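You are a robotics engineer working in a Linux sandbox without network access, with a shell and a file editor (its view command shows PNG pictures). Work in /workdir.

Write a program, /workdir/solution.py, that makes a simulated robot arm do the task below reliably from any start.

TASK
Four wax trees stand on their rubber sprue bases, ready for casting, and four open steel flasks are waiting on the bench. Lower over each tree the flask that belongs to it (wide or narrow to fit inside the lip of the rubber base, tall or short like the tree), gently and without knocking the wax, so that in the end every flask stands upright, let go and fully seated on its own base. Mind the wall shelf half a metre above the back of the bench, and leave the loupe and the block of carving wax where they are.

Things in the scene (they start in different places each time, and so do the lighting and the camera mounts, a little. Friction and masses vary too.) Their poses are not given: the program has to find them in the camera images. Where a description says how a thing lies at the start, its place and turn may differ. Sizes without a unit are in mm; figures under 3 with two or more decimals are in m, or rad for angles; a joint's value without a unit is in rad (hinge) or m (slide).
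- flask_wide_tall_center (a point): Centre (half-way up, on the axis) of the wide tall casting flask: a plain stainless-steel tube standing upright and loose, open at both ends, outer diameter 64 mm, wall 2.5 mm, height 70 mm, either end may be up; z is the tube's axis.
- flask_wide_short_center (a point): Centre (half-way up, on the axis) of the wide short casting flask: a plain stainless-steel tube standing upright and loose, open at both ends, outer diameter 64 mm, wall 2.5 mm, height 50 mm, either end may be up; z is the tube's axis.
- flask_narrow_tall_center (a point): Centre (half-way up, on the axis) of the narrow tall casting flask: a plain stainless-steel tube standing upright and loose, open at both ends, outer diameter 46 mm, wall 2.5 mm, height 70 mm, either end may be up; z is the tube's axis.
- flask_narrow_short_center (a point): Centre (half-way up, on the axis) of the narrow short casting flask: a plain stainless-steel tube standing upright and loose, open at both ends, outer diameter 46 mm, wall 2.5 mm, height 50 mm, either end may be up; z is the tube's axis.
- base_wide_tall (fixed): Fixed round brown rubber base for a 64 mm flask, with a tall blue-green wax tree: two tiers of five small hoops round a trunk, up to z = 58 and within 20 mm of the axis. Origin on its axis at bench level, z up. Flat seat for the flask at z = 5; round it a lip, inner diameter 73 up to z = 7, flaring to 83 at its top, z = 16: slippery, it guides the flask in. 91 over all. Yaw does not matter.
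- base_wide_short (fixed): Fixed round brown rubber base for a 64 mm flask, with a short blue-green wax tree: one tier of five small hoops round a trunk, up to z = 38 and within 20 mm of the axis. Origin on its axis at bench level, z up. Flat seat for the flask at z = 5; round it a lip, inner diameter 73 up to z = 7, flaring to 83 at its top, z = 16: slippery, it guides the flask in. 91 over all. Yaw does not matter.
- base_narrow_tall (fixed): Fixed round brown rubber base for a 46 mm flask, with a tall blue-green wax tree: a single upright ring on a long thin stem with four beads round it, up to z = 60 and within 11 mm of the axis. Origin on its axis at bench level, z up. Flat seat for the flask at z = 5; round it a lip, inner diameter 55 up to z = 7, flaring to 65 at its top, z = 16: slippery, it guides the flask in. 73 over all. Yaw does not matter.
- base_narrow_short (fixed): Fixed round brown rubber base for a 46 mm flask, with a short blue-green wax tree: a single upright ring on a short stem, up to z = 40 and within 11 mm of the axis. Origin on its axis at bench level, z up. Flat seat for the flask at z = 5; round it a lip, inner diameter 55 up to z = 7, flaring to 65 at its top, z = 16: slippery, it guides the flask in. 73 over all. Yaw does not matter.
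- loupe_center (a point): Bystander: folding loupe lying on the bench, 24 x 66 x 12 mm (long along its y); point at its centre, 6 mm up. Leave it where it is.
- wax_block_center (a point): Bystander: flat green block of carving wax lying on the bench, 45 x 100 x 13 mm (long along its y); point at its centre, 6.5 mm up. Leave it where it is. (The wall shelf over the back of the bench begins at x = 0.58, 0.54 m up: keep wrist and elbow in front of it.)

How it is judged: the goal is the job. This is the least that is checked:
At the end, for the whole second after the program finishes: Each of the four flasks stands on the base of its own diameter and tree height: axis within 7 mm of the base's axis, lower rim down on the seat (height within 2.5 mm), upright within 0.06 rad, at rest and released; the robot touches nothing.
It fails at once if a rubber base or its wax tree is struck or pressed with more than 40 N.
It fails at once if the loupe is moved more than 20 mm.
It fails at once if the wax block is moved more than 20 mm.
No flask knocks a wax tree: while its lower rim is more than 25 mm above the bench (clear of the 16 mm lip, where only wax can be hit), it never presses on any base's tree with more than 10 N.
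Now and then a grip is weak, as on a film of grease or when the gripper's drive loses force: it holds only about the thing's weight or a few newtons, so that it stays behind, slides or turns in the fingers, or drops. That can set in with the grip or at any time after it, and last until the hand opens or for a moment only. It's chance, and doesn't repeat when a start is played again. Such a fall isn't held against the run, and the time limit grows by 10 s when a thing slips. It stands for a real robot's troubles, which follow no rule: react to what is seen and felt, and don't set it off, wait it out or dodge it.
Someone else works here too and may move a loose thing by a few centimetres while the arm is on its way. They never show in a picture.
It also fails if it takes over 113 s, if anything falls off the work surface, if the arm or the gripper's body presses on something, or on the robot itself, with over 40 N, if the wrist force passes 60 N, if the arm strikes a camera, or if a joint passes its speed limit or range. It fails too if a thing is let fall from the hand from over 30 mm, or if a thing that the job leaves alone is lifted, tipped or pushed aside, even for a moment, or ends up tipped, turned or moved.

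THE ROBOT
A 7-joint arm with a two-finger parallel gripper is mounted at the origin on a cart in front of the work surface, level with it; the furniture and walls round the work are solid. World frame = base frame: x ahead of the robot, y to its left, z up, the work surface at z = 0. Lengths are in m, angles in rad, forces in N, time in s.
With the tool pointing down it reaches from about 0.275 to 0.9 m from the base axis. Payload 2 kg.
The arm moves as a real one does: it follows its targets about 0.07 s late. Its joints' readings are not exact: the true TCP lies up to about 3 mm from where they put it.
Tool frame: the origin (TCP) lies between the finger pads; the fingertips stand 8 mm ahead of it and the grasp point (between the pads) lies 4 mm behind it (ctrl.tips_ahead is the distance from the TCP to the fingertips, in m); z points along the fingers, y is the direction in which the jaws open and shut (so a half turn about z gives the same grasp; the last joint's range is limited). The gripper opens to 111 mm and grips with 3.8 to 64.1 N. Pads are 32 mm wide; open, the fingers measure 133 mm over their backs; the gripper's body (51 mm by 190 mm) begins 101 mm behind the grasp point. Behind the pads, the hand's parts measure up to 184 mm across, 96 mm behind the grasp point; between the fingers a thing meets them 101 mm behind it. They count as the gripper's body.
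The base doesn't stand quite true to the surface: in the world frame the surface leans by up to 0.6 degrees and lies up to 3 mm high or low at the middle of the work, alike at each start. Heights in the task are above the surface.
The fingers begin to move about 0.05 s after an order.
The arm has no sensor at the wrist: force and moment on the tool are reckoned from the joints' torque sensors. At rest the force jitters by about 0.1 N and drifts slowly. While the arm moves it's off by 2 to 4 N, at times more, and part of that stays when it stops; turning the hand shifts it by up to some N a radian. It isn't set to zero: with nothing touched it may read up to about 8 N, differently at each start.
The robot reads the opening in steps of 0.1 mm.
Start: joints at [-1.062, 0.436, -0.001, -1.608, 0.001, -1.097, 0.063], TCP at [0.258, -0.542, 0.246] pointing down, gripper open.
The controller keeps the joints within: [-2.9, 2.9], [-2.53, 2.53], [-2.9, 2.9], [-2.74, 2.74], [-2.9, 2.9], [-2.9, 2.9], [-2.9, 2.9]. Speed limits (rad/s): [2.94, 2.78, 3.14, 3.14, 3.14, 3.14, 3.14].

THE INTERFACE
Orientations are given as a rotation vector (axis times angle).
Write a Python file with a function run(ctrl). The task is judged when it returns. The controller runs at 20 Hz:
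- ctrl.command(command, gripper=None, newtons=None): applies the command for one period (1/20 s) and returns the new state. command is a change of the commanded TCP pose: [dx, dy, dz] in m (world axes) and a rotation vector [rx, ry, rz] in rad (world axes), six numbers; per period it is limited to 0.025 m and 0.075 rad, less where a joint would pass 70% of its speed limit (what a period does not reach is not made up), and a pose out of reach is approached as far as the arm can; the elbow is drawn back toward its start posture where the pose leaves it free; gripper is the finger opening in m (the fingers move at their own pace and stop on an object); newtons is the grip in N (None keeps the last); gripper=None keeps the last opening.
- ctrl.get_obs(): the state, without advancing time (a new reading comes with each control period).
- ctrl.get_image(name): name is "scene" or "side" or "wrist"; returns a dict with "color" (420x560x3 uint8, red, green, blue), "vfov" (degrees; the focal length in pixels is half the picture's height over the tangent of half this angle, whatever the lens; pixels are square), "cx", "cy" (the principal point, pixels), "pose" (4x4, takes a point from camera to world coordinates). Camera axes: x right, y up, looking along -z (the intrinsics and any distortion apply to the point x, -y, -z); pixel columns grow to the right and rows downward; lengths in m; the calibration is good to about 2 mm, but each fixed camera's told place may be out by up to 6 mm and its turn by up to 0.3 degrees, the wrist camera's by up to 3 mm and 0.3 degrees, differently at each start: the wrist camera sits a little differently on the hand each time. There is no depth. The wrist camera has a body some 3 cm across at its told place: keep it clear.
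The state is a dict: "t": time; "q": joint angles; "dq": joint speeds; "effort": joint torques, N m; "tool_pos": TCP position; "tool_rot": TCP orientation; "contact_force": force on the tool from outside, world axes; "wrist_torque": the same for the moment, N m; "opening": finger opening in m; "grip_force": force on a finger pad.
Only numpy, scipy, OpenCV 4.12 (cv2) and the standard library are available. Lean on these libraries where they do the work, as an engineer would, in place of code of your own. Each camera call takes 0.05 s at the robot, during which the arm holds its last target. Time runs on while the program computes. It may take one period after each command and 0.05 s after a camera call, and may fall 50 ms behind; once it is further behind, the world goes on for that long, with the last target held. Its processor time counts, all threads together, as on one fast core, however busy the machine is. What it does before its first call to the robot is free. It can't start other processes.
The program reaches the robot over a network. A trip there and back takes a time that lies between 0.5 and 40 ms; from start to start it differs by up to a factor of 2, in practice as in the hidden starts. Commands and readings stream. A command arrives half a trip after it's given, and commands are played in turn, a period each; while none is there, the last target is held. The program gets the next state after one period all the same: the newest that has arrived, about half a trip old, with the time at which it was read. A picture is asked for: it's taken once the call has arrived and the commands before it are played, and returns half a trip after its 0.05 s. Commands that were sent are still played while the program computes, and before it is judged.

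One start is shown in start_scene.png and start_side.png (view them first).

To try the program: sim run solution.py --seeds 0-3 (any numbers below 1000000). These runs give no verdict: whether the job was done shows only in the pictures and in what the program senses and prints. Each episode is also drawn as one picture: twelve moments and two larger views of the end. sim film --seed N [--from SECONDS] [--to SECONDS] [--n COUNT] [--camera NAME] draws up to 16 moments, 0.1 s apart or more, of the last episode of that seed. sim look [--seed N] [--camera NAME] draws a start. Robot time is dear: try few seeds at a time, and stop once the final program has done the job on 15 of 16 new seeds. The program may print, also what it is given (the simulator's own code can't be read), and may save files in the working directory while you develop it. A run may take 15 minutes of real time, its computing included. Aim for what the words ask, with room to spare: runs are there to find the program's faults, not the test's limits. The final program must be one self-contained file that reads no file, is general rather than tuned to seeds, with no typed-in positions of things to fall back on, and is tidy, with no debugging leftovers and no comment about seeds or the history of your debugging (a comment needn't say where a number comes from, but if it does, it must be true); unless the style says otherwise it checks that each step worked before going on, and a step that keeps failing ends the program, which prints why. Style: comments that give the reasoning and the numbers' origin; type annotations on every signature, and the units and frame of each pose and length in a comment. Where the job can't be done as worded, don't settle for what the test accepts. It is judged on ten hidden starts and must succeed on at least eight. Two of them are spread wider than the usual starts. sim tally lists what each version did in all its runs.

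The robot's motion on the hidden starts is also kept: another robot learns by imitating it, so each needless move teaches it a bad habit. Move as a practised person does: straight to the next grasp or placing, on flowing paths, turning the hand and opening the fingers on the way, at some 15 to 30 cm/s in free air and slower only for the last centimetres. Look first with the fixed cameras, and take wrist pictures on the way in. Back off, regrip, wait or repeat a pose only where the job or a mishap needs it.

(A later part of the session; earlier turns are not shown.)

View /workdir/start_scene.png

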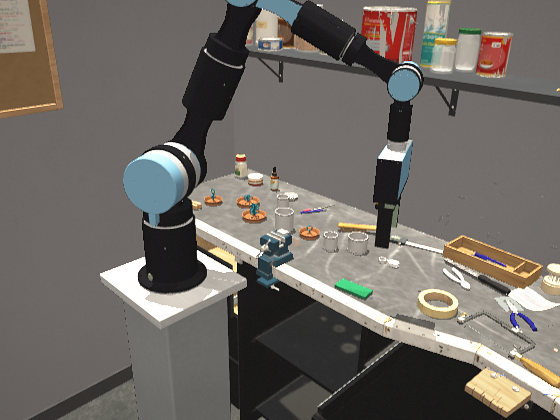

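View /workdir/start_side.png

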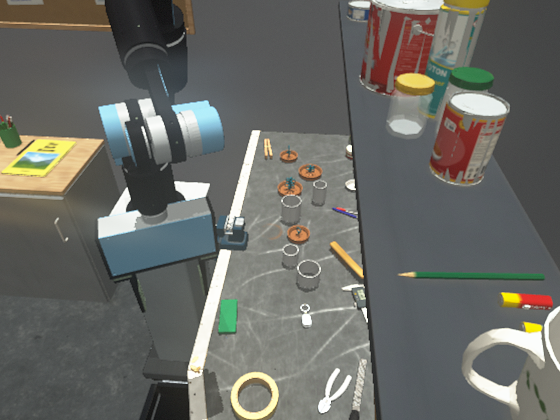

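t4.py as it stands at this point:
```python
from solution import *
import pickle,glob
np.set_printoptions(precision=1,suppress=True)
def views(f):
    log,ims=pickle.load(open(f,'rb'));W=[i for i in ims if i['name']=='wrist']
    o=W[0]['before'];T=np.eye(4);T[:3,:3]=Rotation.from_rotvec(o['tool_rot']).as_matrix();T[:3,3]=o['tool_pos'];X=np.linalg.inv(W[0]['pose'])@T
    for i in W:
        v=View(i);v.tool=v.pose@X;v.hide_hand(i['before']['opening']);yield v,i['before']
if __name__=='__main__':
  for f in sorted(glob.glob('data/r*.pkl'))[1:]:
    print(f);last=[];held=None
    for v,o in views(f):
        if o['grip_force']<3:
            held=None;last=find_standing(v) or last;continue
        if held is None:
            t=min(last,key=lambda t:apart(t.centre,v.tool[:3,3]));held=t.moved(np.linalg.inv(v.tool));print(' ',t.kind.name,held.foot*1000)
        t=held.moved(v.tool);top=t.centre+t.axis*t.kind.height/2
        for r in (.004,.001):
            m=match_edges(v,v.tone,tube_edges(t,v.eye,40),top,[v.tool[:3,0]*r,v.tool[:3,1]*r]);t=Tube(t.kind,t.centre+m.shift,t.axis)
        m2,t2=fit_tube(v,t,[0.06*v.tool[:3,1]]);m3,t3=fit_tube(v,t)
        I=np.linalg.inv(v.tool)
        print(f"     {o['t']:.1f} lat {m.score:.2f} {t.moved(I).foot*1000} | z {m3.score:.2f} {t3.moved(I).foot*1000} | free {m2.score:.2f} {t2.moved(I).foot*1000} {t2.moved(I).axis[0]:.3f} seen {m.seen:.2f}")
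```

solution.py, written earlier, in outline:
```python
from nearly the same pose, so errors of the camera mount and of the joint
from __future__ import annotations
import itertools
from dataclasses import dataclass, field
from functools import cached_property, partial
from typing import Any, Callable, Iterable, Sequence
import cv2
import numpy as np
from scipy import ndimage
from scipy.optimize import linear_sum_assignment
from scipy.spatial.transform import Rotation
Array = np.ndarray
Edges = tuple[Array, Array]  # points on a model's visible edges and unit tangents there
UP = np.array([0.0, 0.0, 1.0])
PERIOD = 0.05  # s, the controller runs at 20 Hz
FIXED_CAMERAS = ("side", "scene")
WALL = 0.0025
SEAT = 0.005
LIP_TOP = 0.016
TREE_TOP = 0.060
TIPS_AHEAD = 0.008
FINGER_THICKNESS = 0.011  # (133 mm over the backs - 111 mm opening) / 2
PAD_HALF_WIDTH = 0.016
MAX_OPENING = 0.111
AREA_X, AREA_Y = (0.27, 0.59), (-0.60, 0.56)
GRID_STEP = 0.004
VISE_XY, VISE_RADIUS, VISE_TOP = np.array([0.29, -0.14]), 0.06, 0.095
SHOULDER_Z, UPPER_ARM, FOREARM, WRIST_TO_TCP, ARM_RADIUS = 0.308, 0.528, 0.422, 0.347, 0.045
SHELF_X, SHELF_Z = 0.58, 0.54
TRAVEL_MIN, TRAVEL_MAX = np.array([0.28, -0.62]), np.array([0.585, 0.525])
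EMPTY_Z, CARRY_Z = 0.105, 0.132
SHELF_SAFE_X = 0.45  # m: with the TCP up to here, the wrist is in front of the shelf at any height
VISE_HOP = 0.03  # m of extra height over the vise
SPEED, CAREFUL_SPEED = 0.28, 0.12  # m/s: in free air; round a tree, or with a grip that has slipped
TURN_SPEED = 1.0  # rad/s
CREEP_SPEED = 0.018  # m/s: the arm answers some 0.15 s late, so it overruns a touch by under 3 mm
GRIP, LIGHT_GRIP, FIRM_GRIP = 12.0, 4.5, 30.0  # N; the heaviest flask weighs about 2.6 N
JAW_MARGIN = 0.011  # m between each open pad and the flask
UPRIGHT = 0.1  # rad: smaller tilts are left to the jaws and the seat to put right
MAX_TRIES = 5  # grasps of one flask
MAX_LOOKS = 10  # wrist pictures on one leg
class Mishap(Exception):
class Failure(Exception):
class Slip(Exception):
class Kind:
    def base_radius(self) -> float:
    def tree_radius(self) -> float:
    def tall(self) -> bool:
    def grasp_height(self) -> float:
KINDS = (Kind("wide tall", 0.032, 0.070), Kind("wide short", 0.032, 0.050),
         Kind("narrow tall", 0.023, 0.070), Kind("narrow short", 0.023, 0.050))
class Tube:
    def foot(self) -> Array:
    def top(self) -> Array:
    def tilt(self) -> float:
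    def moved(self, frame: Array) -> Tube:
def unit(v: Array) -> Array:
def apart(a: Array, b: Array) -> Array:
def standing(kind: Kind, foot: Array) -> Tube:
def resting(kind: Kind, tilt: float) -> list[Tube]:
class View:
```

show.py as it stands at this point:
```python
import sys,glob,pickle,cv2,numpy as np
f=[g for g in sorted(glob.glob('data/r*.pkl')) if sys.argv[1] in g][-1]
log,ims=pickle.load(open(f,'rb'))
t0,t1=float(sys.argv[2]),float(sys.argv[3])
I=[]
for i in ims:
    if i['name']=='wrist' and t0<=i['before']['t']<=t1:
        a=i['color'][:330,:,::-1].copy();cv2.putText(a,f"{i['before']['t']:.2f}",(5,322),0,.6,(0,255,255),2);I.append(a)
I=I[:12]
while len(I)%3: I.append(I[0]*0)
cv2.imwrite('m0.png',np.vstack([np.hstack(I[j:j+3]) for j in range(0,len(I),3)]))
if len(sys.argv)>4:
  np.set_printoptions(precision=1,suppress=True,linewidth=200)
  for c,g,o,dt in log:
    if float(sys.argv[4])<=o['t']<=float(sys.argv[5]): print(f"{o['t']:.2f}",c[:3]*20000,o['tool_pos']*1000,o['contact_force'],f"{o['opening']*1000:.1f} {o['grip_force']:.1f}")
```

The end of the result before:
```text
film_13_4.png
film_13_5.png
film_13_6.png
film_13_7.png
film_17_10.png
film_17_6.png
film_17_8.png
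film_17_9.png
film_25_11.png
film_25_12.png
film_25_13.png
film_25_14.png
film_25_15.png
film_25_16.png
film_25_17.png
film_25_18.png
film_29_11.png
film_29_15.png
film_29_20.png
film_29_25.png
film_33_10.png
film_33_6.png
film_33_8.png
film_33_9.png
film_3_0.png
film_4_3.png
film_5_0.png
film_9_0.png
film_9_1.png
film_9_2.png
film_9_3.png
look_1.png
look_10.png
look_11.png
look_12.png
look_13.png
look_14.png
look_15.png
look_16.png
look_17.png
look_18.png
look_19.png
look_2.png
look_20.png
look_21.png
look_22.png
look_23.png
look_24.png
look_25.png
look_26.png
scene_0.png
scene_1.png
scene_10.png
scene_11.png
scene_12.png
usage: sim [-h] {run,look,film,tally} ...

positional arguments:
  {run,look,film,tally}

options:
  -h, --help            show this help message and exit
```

```bash
cd /workdir && python3 show.py 740.801 0 40; python3 - <<'P'
import pickle,glob,numpy as np,cv2
f=[g for g in sorted(glob.glob('data/r*.pkl')) if '740.801' in g][-1]
log,ims=pickle.load(open(f,'rb'))
I=[]
for i in ims:
    print(i['name'],round(i['before']['t'],2),np.round(i['before']['tool_pos'],3),round(i['before']['opening'],4))
    if i['name']=='wrist':
        a=i['color'][:330,:,::-1].copy();cv2.putText(a,f"{i['before']['t']:.2f}",(5,322),0,.6,(0,255,255),2);I.append(a)
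I=I[-12:]
cv2.imwrite('m1.png',np.vstack([np.hstack(I[j:j+3]) for j in range(0,len(I),3)]))
cv2.imwrite('m2.png',np.hstack([cv2.resize(i['color'][...,::-1],None,fx=1.7,fy=1.7,interpolation=cv2.INTER_CUBIC) for i in ims[:2]]))
P
```

View /workdir/m1.png

View /workdir/m2.png

```text
side 0.0 [ 0.258 -0.541  0.246] 0.1111
scene 0.05 [ 0.258 -0.541  0.246] 0.1111
wrist 0.1 [ 0.258 -0.541  0.246] 0.1111
wrist 1.79 [ 0.485 -0.362  0.106] 0.086
wrist 2.84 [ 0.509 -0.348  0.035] 0.0644
wrist 3.24 [ 0.51  -0.348  0.037] 0.0623
wrist 4.04 [ 0.507 -0.347  0.027] 0.0789
wrist 4.6 [ 0.511 -0.349  0.036] 0.0623
wrist 5.05 [ 0.509 -0.347  0.066] 0.0623
wrist 5.85 [ 0.405 -0.302  0.134] 0.0623
wrist 7.5 [ 0.393 -0.296  0.038] 0.0791
wrist 8.5 [ 0.448 -0.243  0.105] 0.0681
wrist 9.51 [ 0.471 -0.223  0.041] 0.0464
wrist 11.41 [0.491 0.1   0.134] 0.0464
wrist 12.21 [0.499 0.303 0.133] 0.0464
wrist 13.91 [0.502 0.312 0.045] 0.0623
wrist 14.92 [0.449 0.24  0.105] 0.086
wrist 16.02 [0.407 0.225 0.042] 0.0648
wrist 17.37 [0.479 0.081 0.133] 0.0648
wrist 18.92 [0.483 0.073 0.045] 0.0805
wrist 21.43 [ 0.525 -0.429  0.105] 0.068
wrist 22.48 [ 0.528 -0.459  0.033] 0.0464
wrist 26.68 [0.489 0.487 0.132] 0.0464
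wrist 28.48 [0.492 0.498 0.038] 0.0623
```

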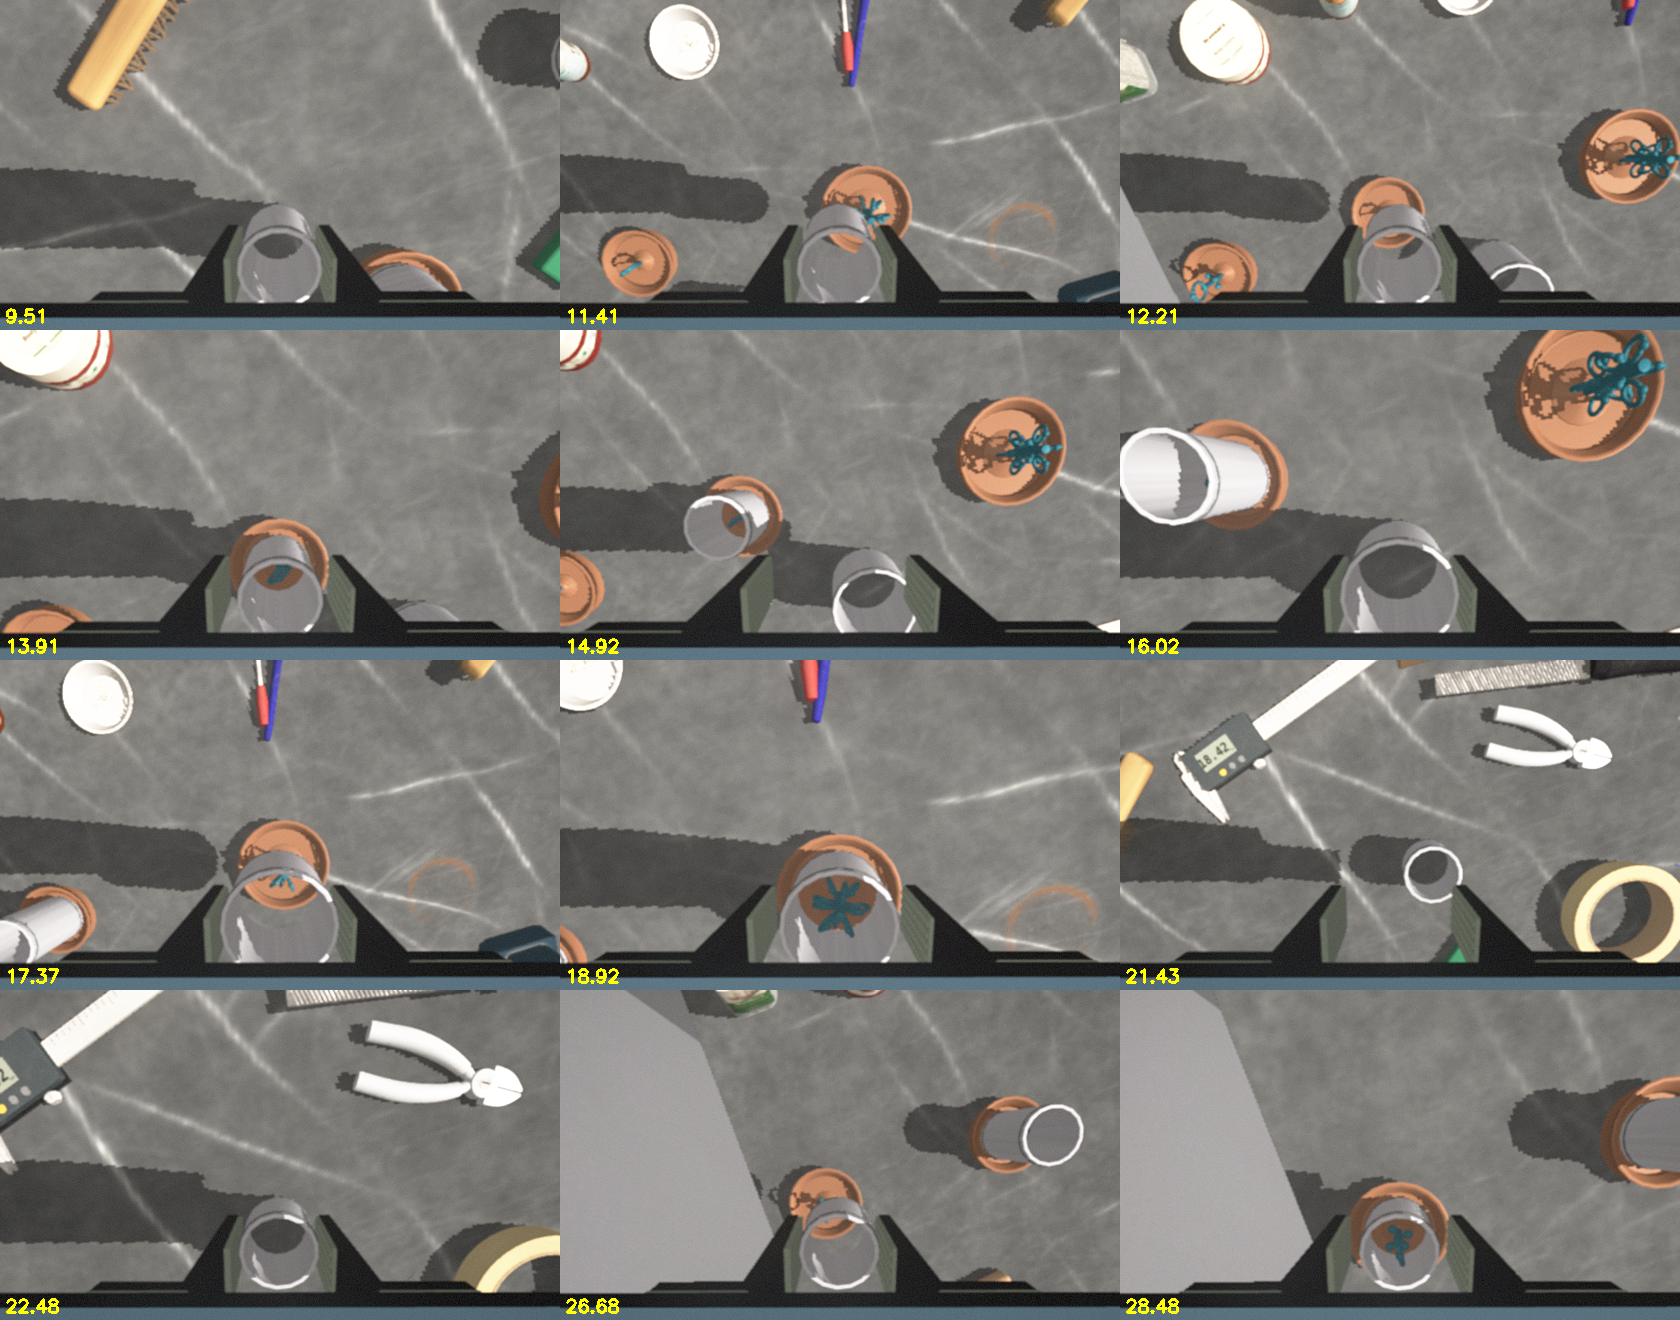

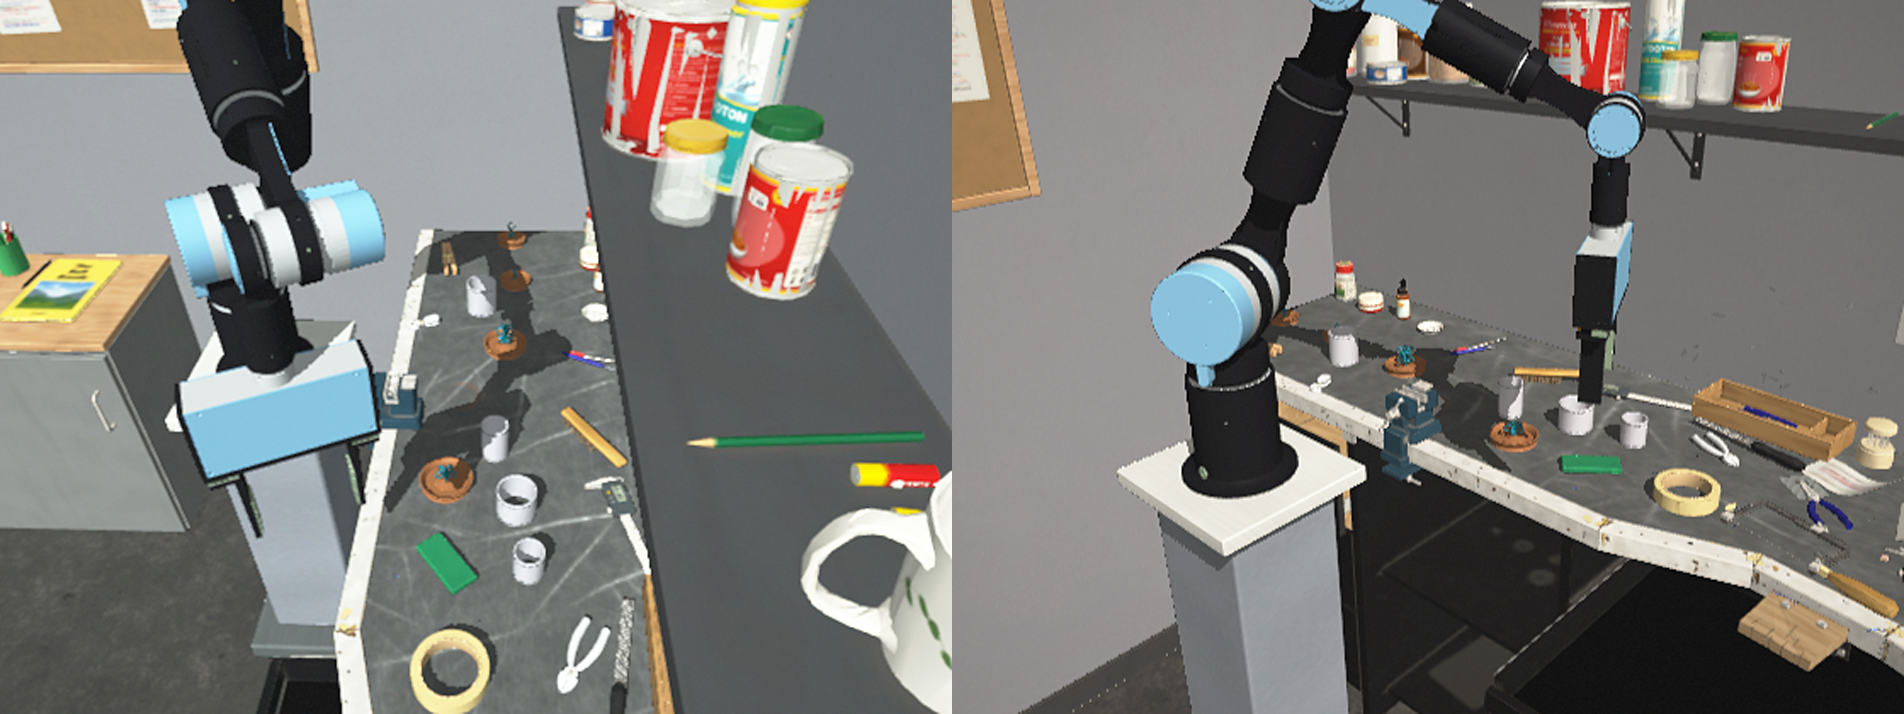

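```bash
cd /workdir && cat > t8.py <<'P'
# replay logs; collect (view, base) samples
import solution as S
from solution import *
import pickle,glob
from t4 import views
np.set_printoptions(precision=3,suppress=True,linewidth=200)
out=[]
for f in sorted(glob.glob('data/r*.pkl')):
    log,ims=pickle.load(open(f,'rb'))
    fx=[View(i) for i in ims[:2]]
    b=Bench(fx)
    fixed=[list(x.votes) for x in b.bases]
    recs=[];held=None;covered=set()
    for v,o in views(f):
        hd=None
        if o['grip_force']>3:
            if held is None and b.flasks:
                t=min(b.flasks.values(),key=lambda t:apart(t.centre,v.tool[:3,3]))
                if apart(t.centre,v.tool[:3,3])<.03: held=t.moved(np.linalg.inv(v.tool))
            if held is None: continue
            hd=held.moved(v.tool)
        elif held is not None:
            t=held.moved(v.tool); b.flasks[t.kind]=t; held=None
            for i,x in enumerate(b.bases):
                if apart(x.foot,t.centre)<.02: covered.add(i); b.seated[t.kind]=x
        n=[len(x.levels) for x in b.bases]
        b.update(v,hd)
        for tb in b.flasks.values():
            if hd is None or tb.kind!=hd.kind: v.hide_tube(tb)
        for i,x in enumerate(b.bases):
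            if i in covered: continue
            px=v.project(x.foot+.03*UP)
            if 0<px[0]<560 and 0<px[1]<420 and v.clear[int(px[1]),int(px[0])]>0:
                recs.append(dict(i=i,t=o['t'],shot=dict(color=v.rgb,vfov=[q for q in ims if q['name']=='wrist'][0]['vfov'],cx=ims[2]['cx'],cy=ims[2]['cy'],pose=v.pose),clear=v.clear.astype(np.uint8),foot=x.foot.copy(),meas=len(x.levels)>n[i]))
    print(f[-11:],[np.round(x.foot[:2],3) for x in b.bases],np.round([x.tallness for x in b.bases],2),[sum(r['i']==i for r in recs) for i in range(4)])
    if '740.801' in f: print([np.round(x.votes,3) for x in b.bases[2:]])
    out.append(dict(f=f,recs=recs,feet=[x.foot for x in b.bases],tall=[x.tallness for x in b.bases]))
pickle.dump(out,open('data/trees.pkl','wb'))
P
python3 t8.py
```

```text
835.333.pkl [array([ 0.506, -0.078]), array([0.447, 0.386]), array([ 0.391, -0.318]), array([0.4  , 0.202])] [-0.61  0.89 -0.68  0.76] [2, 37, 0, 0]
941.713.pkl [array([ 0.504, -0.078]), array([0.448, 0.384]), array([ 0.396, -0.314]), array([0.4  , 0.202])] [-0.86  0.89 -0.87  0.76] [5, 3, 2, 0]
954.358.pkl [array([ 0.53 , -0.061]), array([ 0.35 , -0.363]), array([0.506, 0.262]), array([0.343, 0.258])] [-0.91  0.84  0.58 -0.66] [5, 1, 1, 1]
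971.994.pkl [array([0.451, 0.217]), array([0.461, 0.464]), array([ 0.433, -0.282]), array([0.524, 0.302])] [-0.05  0.8  -0.69  0.78] [0, 2, 0, 9]
972.952.pkl [array([ 0.434, -0.082]), array([0.437, 0.232]), array([0.409, 0.1  ]), array([0.452, 0.445])] [-0.93  0.9   0.89 -0.6 ] [5, 7, 1, 1]
385.512.pkl [array([0.499, 0.055]), array([0.447, 0.386]), array([ 0.445, -0.352]), array([0.428, 0.498])] [ 0.78 -0.85 -0.88  0.65] [2, 4, 3, 1]
400.915.pkl [array([0.473, 0.112]), array([0.476, 0.408]), array([ 0.341, -0.371]), array([0.455, 0.24 ])] [-0.69  0.8   0.58 -0.74] [1, 1, 0, 4]
406.270.pkl [array([ 0.357, -0.349]), array([0.471, 0.306]), array([0.425, 0.118]), array([0.534, 0.06 ])] [ 0.7  -0.52  0.78 -0.75] [0, 1, 1, 3]
409.707.pkl [array([ 0.322, -0.349]), array([0.455, 0.216]), array([0.511, 0.086]), array([ 0.471, -0.144])] [-0.68  0.77 -0.88  0.8 ] [0, 1, 6, 5]
623.339.pkl [array([ 0.357, -0.35 ]), array([0.469, 0.307]), array([0.425, 0.119]), array([0.536, 0.056])] [ 0.7  -0.52  0.91 -0.89] [0, 1, 10, 5]
648.224.pkl [array([ 0.504, -0.31 ]), array([0.518, 0.106]), array([0.429, 0.214]), array([0.459, 0.482])] [ 0.63 -0.92 -0.96  0.26] [3, 12, 11, 0]
664.584.pkl [array([ 0.337, -0.375]), array([0.51 , 0.189]), array([ 0.408, -0.282]), array([ 0.492, -0.203])] [ 0.52 -0.89  0.57 -0.86] [0, 15, 1, 1]
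720.041.pkl [array([0.508, 0.104]), array([ 0.495, -0.064]), array([0.424, 0.251]), array([0.483, 0.437])] [-0.88  0.64  0.67 -0.76] [25, 0, 24, 9]
877.757.pkl [array([ 0.498, -0.179]), array([0.424, 0.037]), array([0.433, 0.265]), array([0.496, 0.18 ])] [-0.84  0.63  0.79 -0.73] [1, 1, 3, 2]
885.450.pkl [array([0.44 , 0.278]), array([0.41 , 0.436]), array([0.528, 0.448]), array([ 0.422, -0.02 ])] [ 0.79 -0.75  0.7  -0.25] [2, 1, 1, 0]
885.506.pkl [array([ 0.443, -0.23 ]), array([0.421, 0.47 ]), array([ 0.475, -0.075]), array([0.478, 0.099])] [-0.71 -0.06 -0.84  0.89] [0, 1, 3, 3]
949.842.pkl [array([0.481, 0.171]), array([0.468, 0.4  ]), array([0.526, 0.05 ]), array([ 0.518, -0.052])] [ 0.89 -0.73  0.74 -0.91] [1, 2, 7, 3]
958.645.pkl [array([ 0.499, -0.038]), array([0.496, 0.226]), array([0.419, 0.045]), array([0.507, 0.097])] [ 0.92 -0.86 -0.88  0.77] [8, 5, 1, 3]
003.706.pkl [array([ 0.399, -0.395]), array([0.516, 0.249]), array([0.42 , 0.002]), array([0.461, 0.416])] [-0.91  0.94 -0.69  0.84] [14, 21, 20, 21]
019.543.pkl [array([ 0.364, -0.356]), array([ 0.476, -0.193]), array([0.453, 0.067]), array([0.391, 0.178])] [-0.73  0.69 -0.8   0.74] [1, 2, 3, 0]
095.294.pkl [array([ 0.466, -0.015]), array([0.44 , 0.322]), array([ 0.529, -0.318]), array([0.458, 0.506])] [-0.3   0.8  -0.83  0.65] [24, 11, 15, 2]
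740.801.pkl [array([ 0.392, -0.294]), array([0.483, 0.073]), array([0.491, 0.499]), array([0.502, 0.313])] [-0.44  0.94 -0.3  -0.28] [0, 4, 1, 1]
[array([[-0.606,  0.046],
       [ 0.273,  0.046],
       [-1.   ,  0.055],
       [-0.091,  0.055]]), array([[-0.613,  0.043],
       [-0.979,  0.043],
       [ 1.   ,  0.054],
       [-1.   ,  0.054]])]
758.045.pkl [array([0.445, 0.328]), array([0.499, 0.209]), array([ 0.494, -0.215]), array([0.503, 0.038])] [-0.94  0.73  0.88 -0.72] [7, 1, 4, 1]
759.734.pkl [array([ 0.398, -0.395]), array([0.52 , 0.245]), array([0.419, 0.003]), array([0.458, 0.418])] [-0.58  0.84 -0.51  0.8 ] [1, 8, 0, 1]
799.675.pkl [array([ 0.465, -0.017]), array([0.437, 0.322]), array([ 0.526, -0.321]), array([0.456, 0.489])] [-0.83  0.89 -0.86  0.65] [4, 3, 7, 1]
896.244.pkl [array([0.505, 0.107]), array([ 0.495, -0.064]), array([0.426, 0.255]), array([0.486, 0.439])] [-0.75  0.64  0.79 -0.39] [0, 2, 0, 0]
906.931.pkl [array([ 0.336, -0.37 ]), array([0.512, 0.19 ]), array([ 0.404, -0.278]), array([ 0.488, -0.202])] [ 0.52 -0.83  0.57 -0.53] [0, 11, 0, 0]
918.856.pkl [array([ 0.505, -0.311]), array([0.516, 0.103]), array([0.43 , 0.211]), array([0.455, 0.472])] [ 0.92 -0.89 -0.42  0.26] [9, 5, 0, 0]
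923.552.pkl [array([ 0.359, -0.345]), array([0.471, 0.306]), array([0.425, 0.123]), array([0.534, 0.059])] [ 0.7  -0.8   0.77 -0.9 ] [1, 4, 2, 10]
```

```bash
cd /workdir && cat > t9.py <<'P'
from solution import *
import pickle
D=pickle.load(open('data/trees.pkl','rb'))
tiles={0:[],1:[]}
for d in D:
    for i in range(4):
        R=[r for r in d['recs'] if r['i']==i]
        seen=[]
        for r in R:
            v=View(r['shot'])
            if any(np.linalg.norm(v.eye-e)<.04 for e in seen): continue
            seen.append(v.eye)
            px=v.project(r['foot']+.025*UP);sc=v.focal/np.linalg.norm(v.eye-r['foot'])
            s=112/(0.12*sc)
            M=np.array([[s,0,56-s*px[0]],[0,s,56-s*px[1]]])
            im=v.rgb[...,::-1].copy();im[r['clear']==0]//=2
            a=cv2.warpAffine(im,M,(112,112),flags=cv2.INTER_CUBIC)
            tall=d['tall'][i]>d['tall'][i^1]
            if '740.801' in d['f'] and i>1: tall=not tall
            cv2.putText(a,f"{d['f'][-11:-8]} {'M' if r['meas'] else ''}",(1,10),0,.35,(0,255,255),1)
            tiles[i//2].append((tall,a))
for w in (0,1):
    rows=[]
    for tall in (0,1):
        T=[a for t,a in tiles[w] if t==tall]
        while len(T)%16: T.append(T[0]*0)
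        rows+=[np.hstack(T[j:j+16]) for j in range(0,len(T),16)]+[np.full((10,112*16,3),255,np.uint8)]
    cv2.imwrite(f'm{w}.png',np.vstack(rows))
P
python3 t9.py
```

View /workdir/m1.png

View /workdir/m0.png

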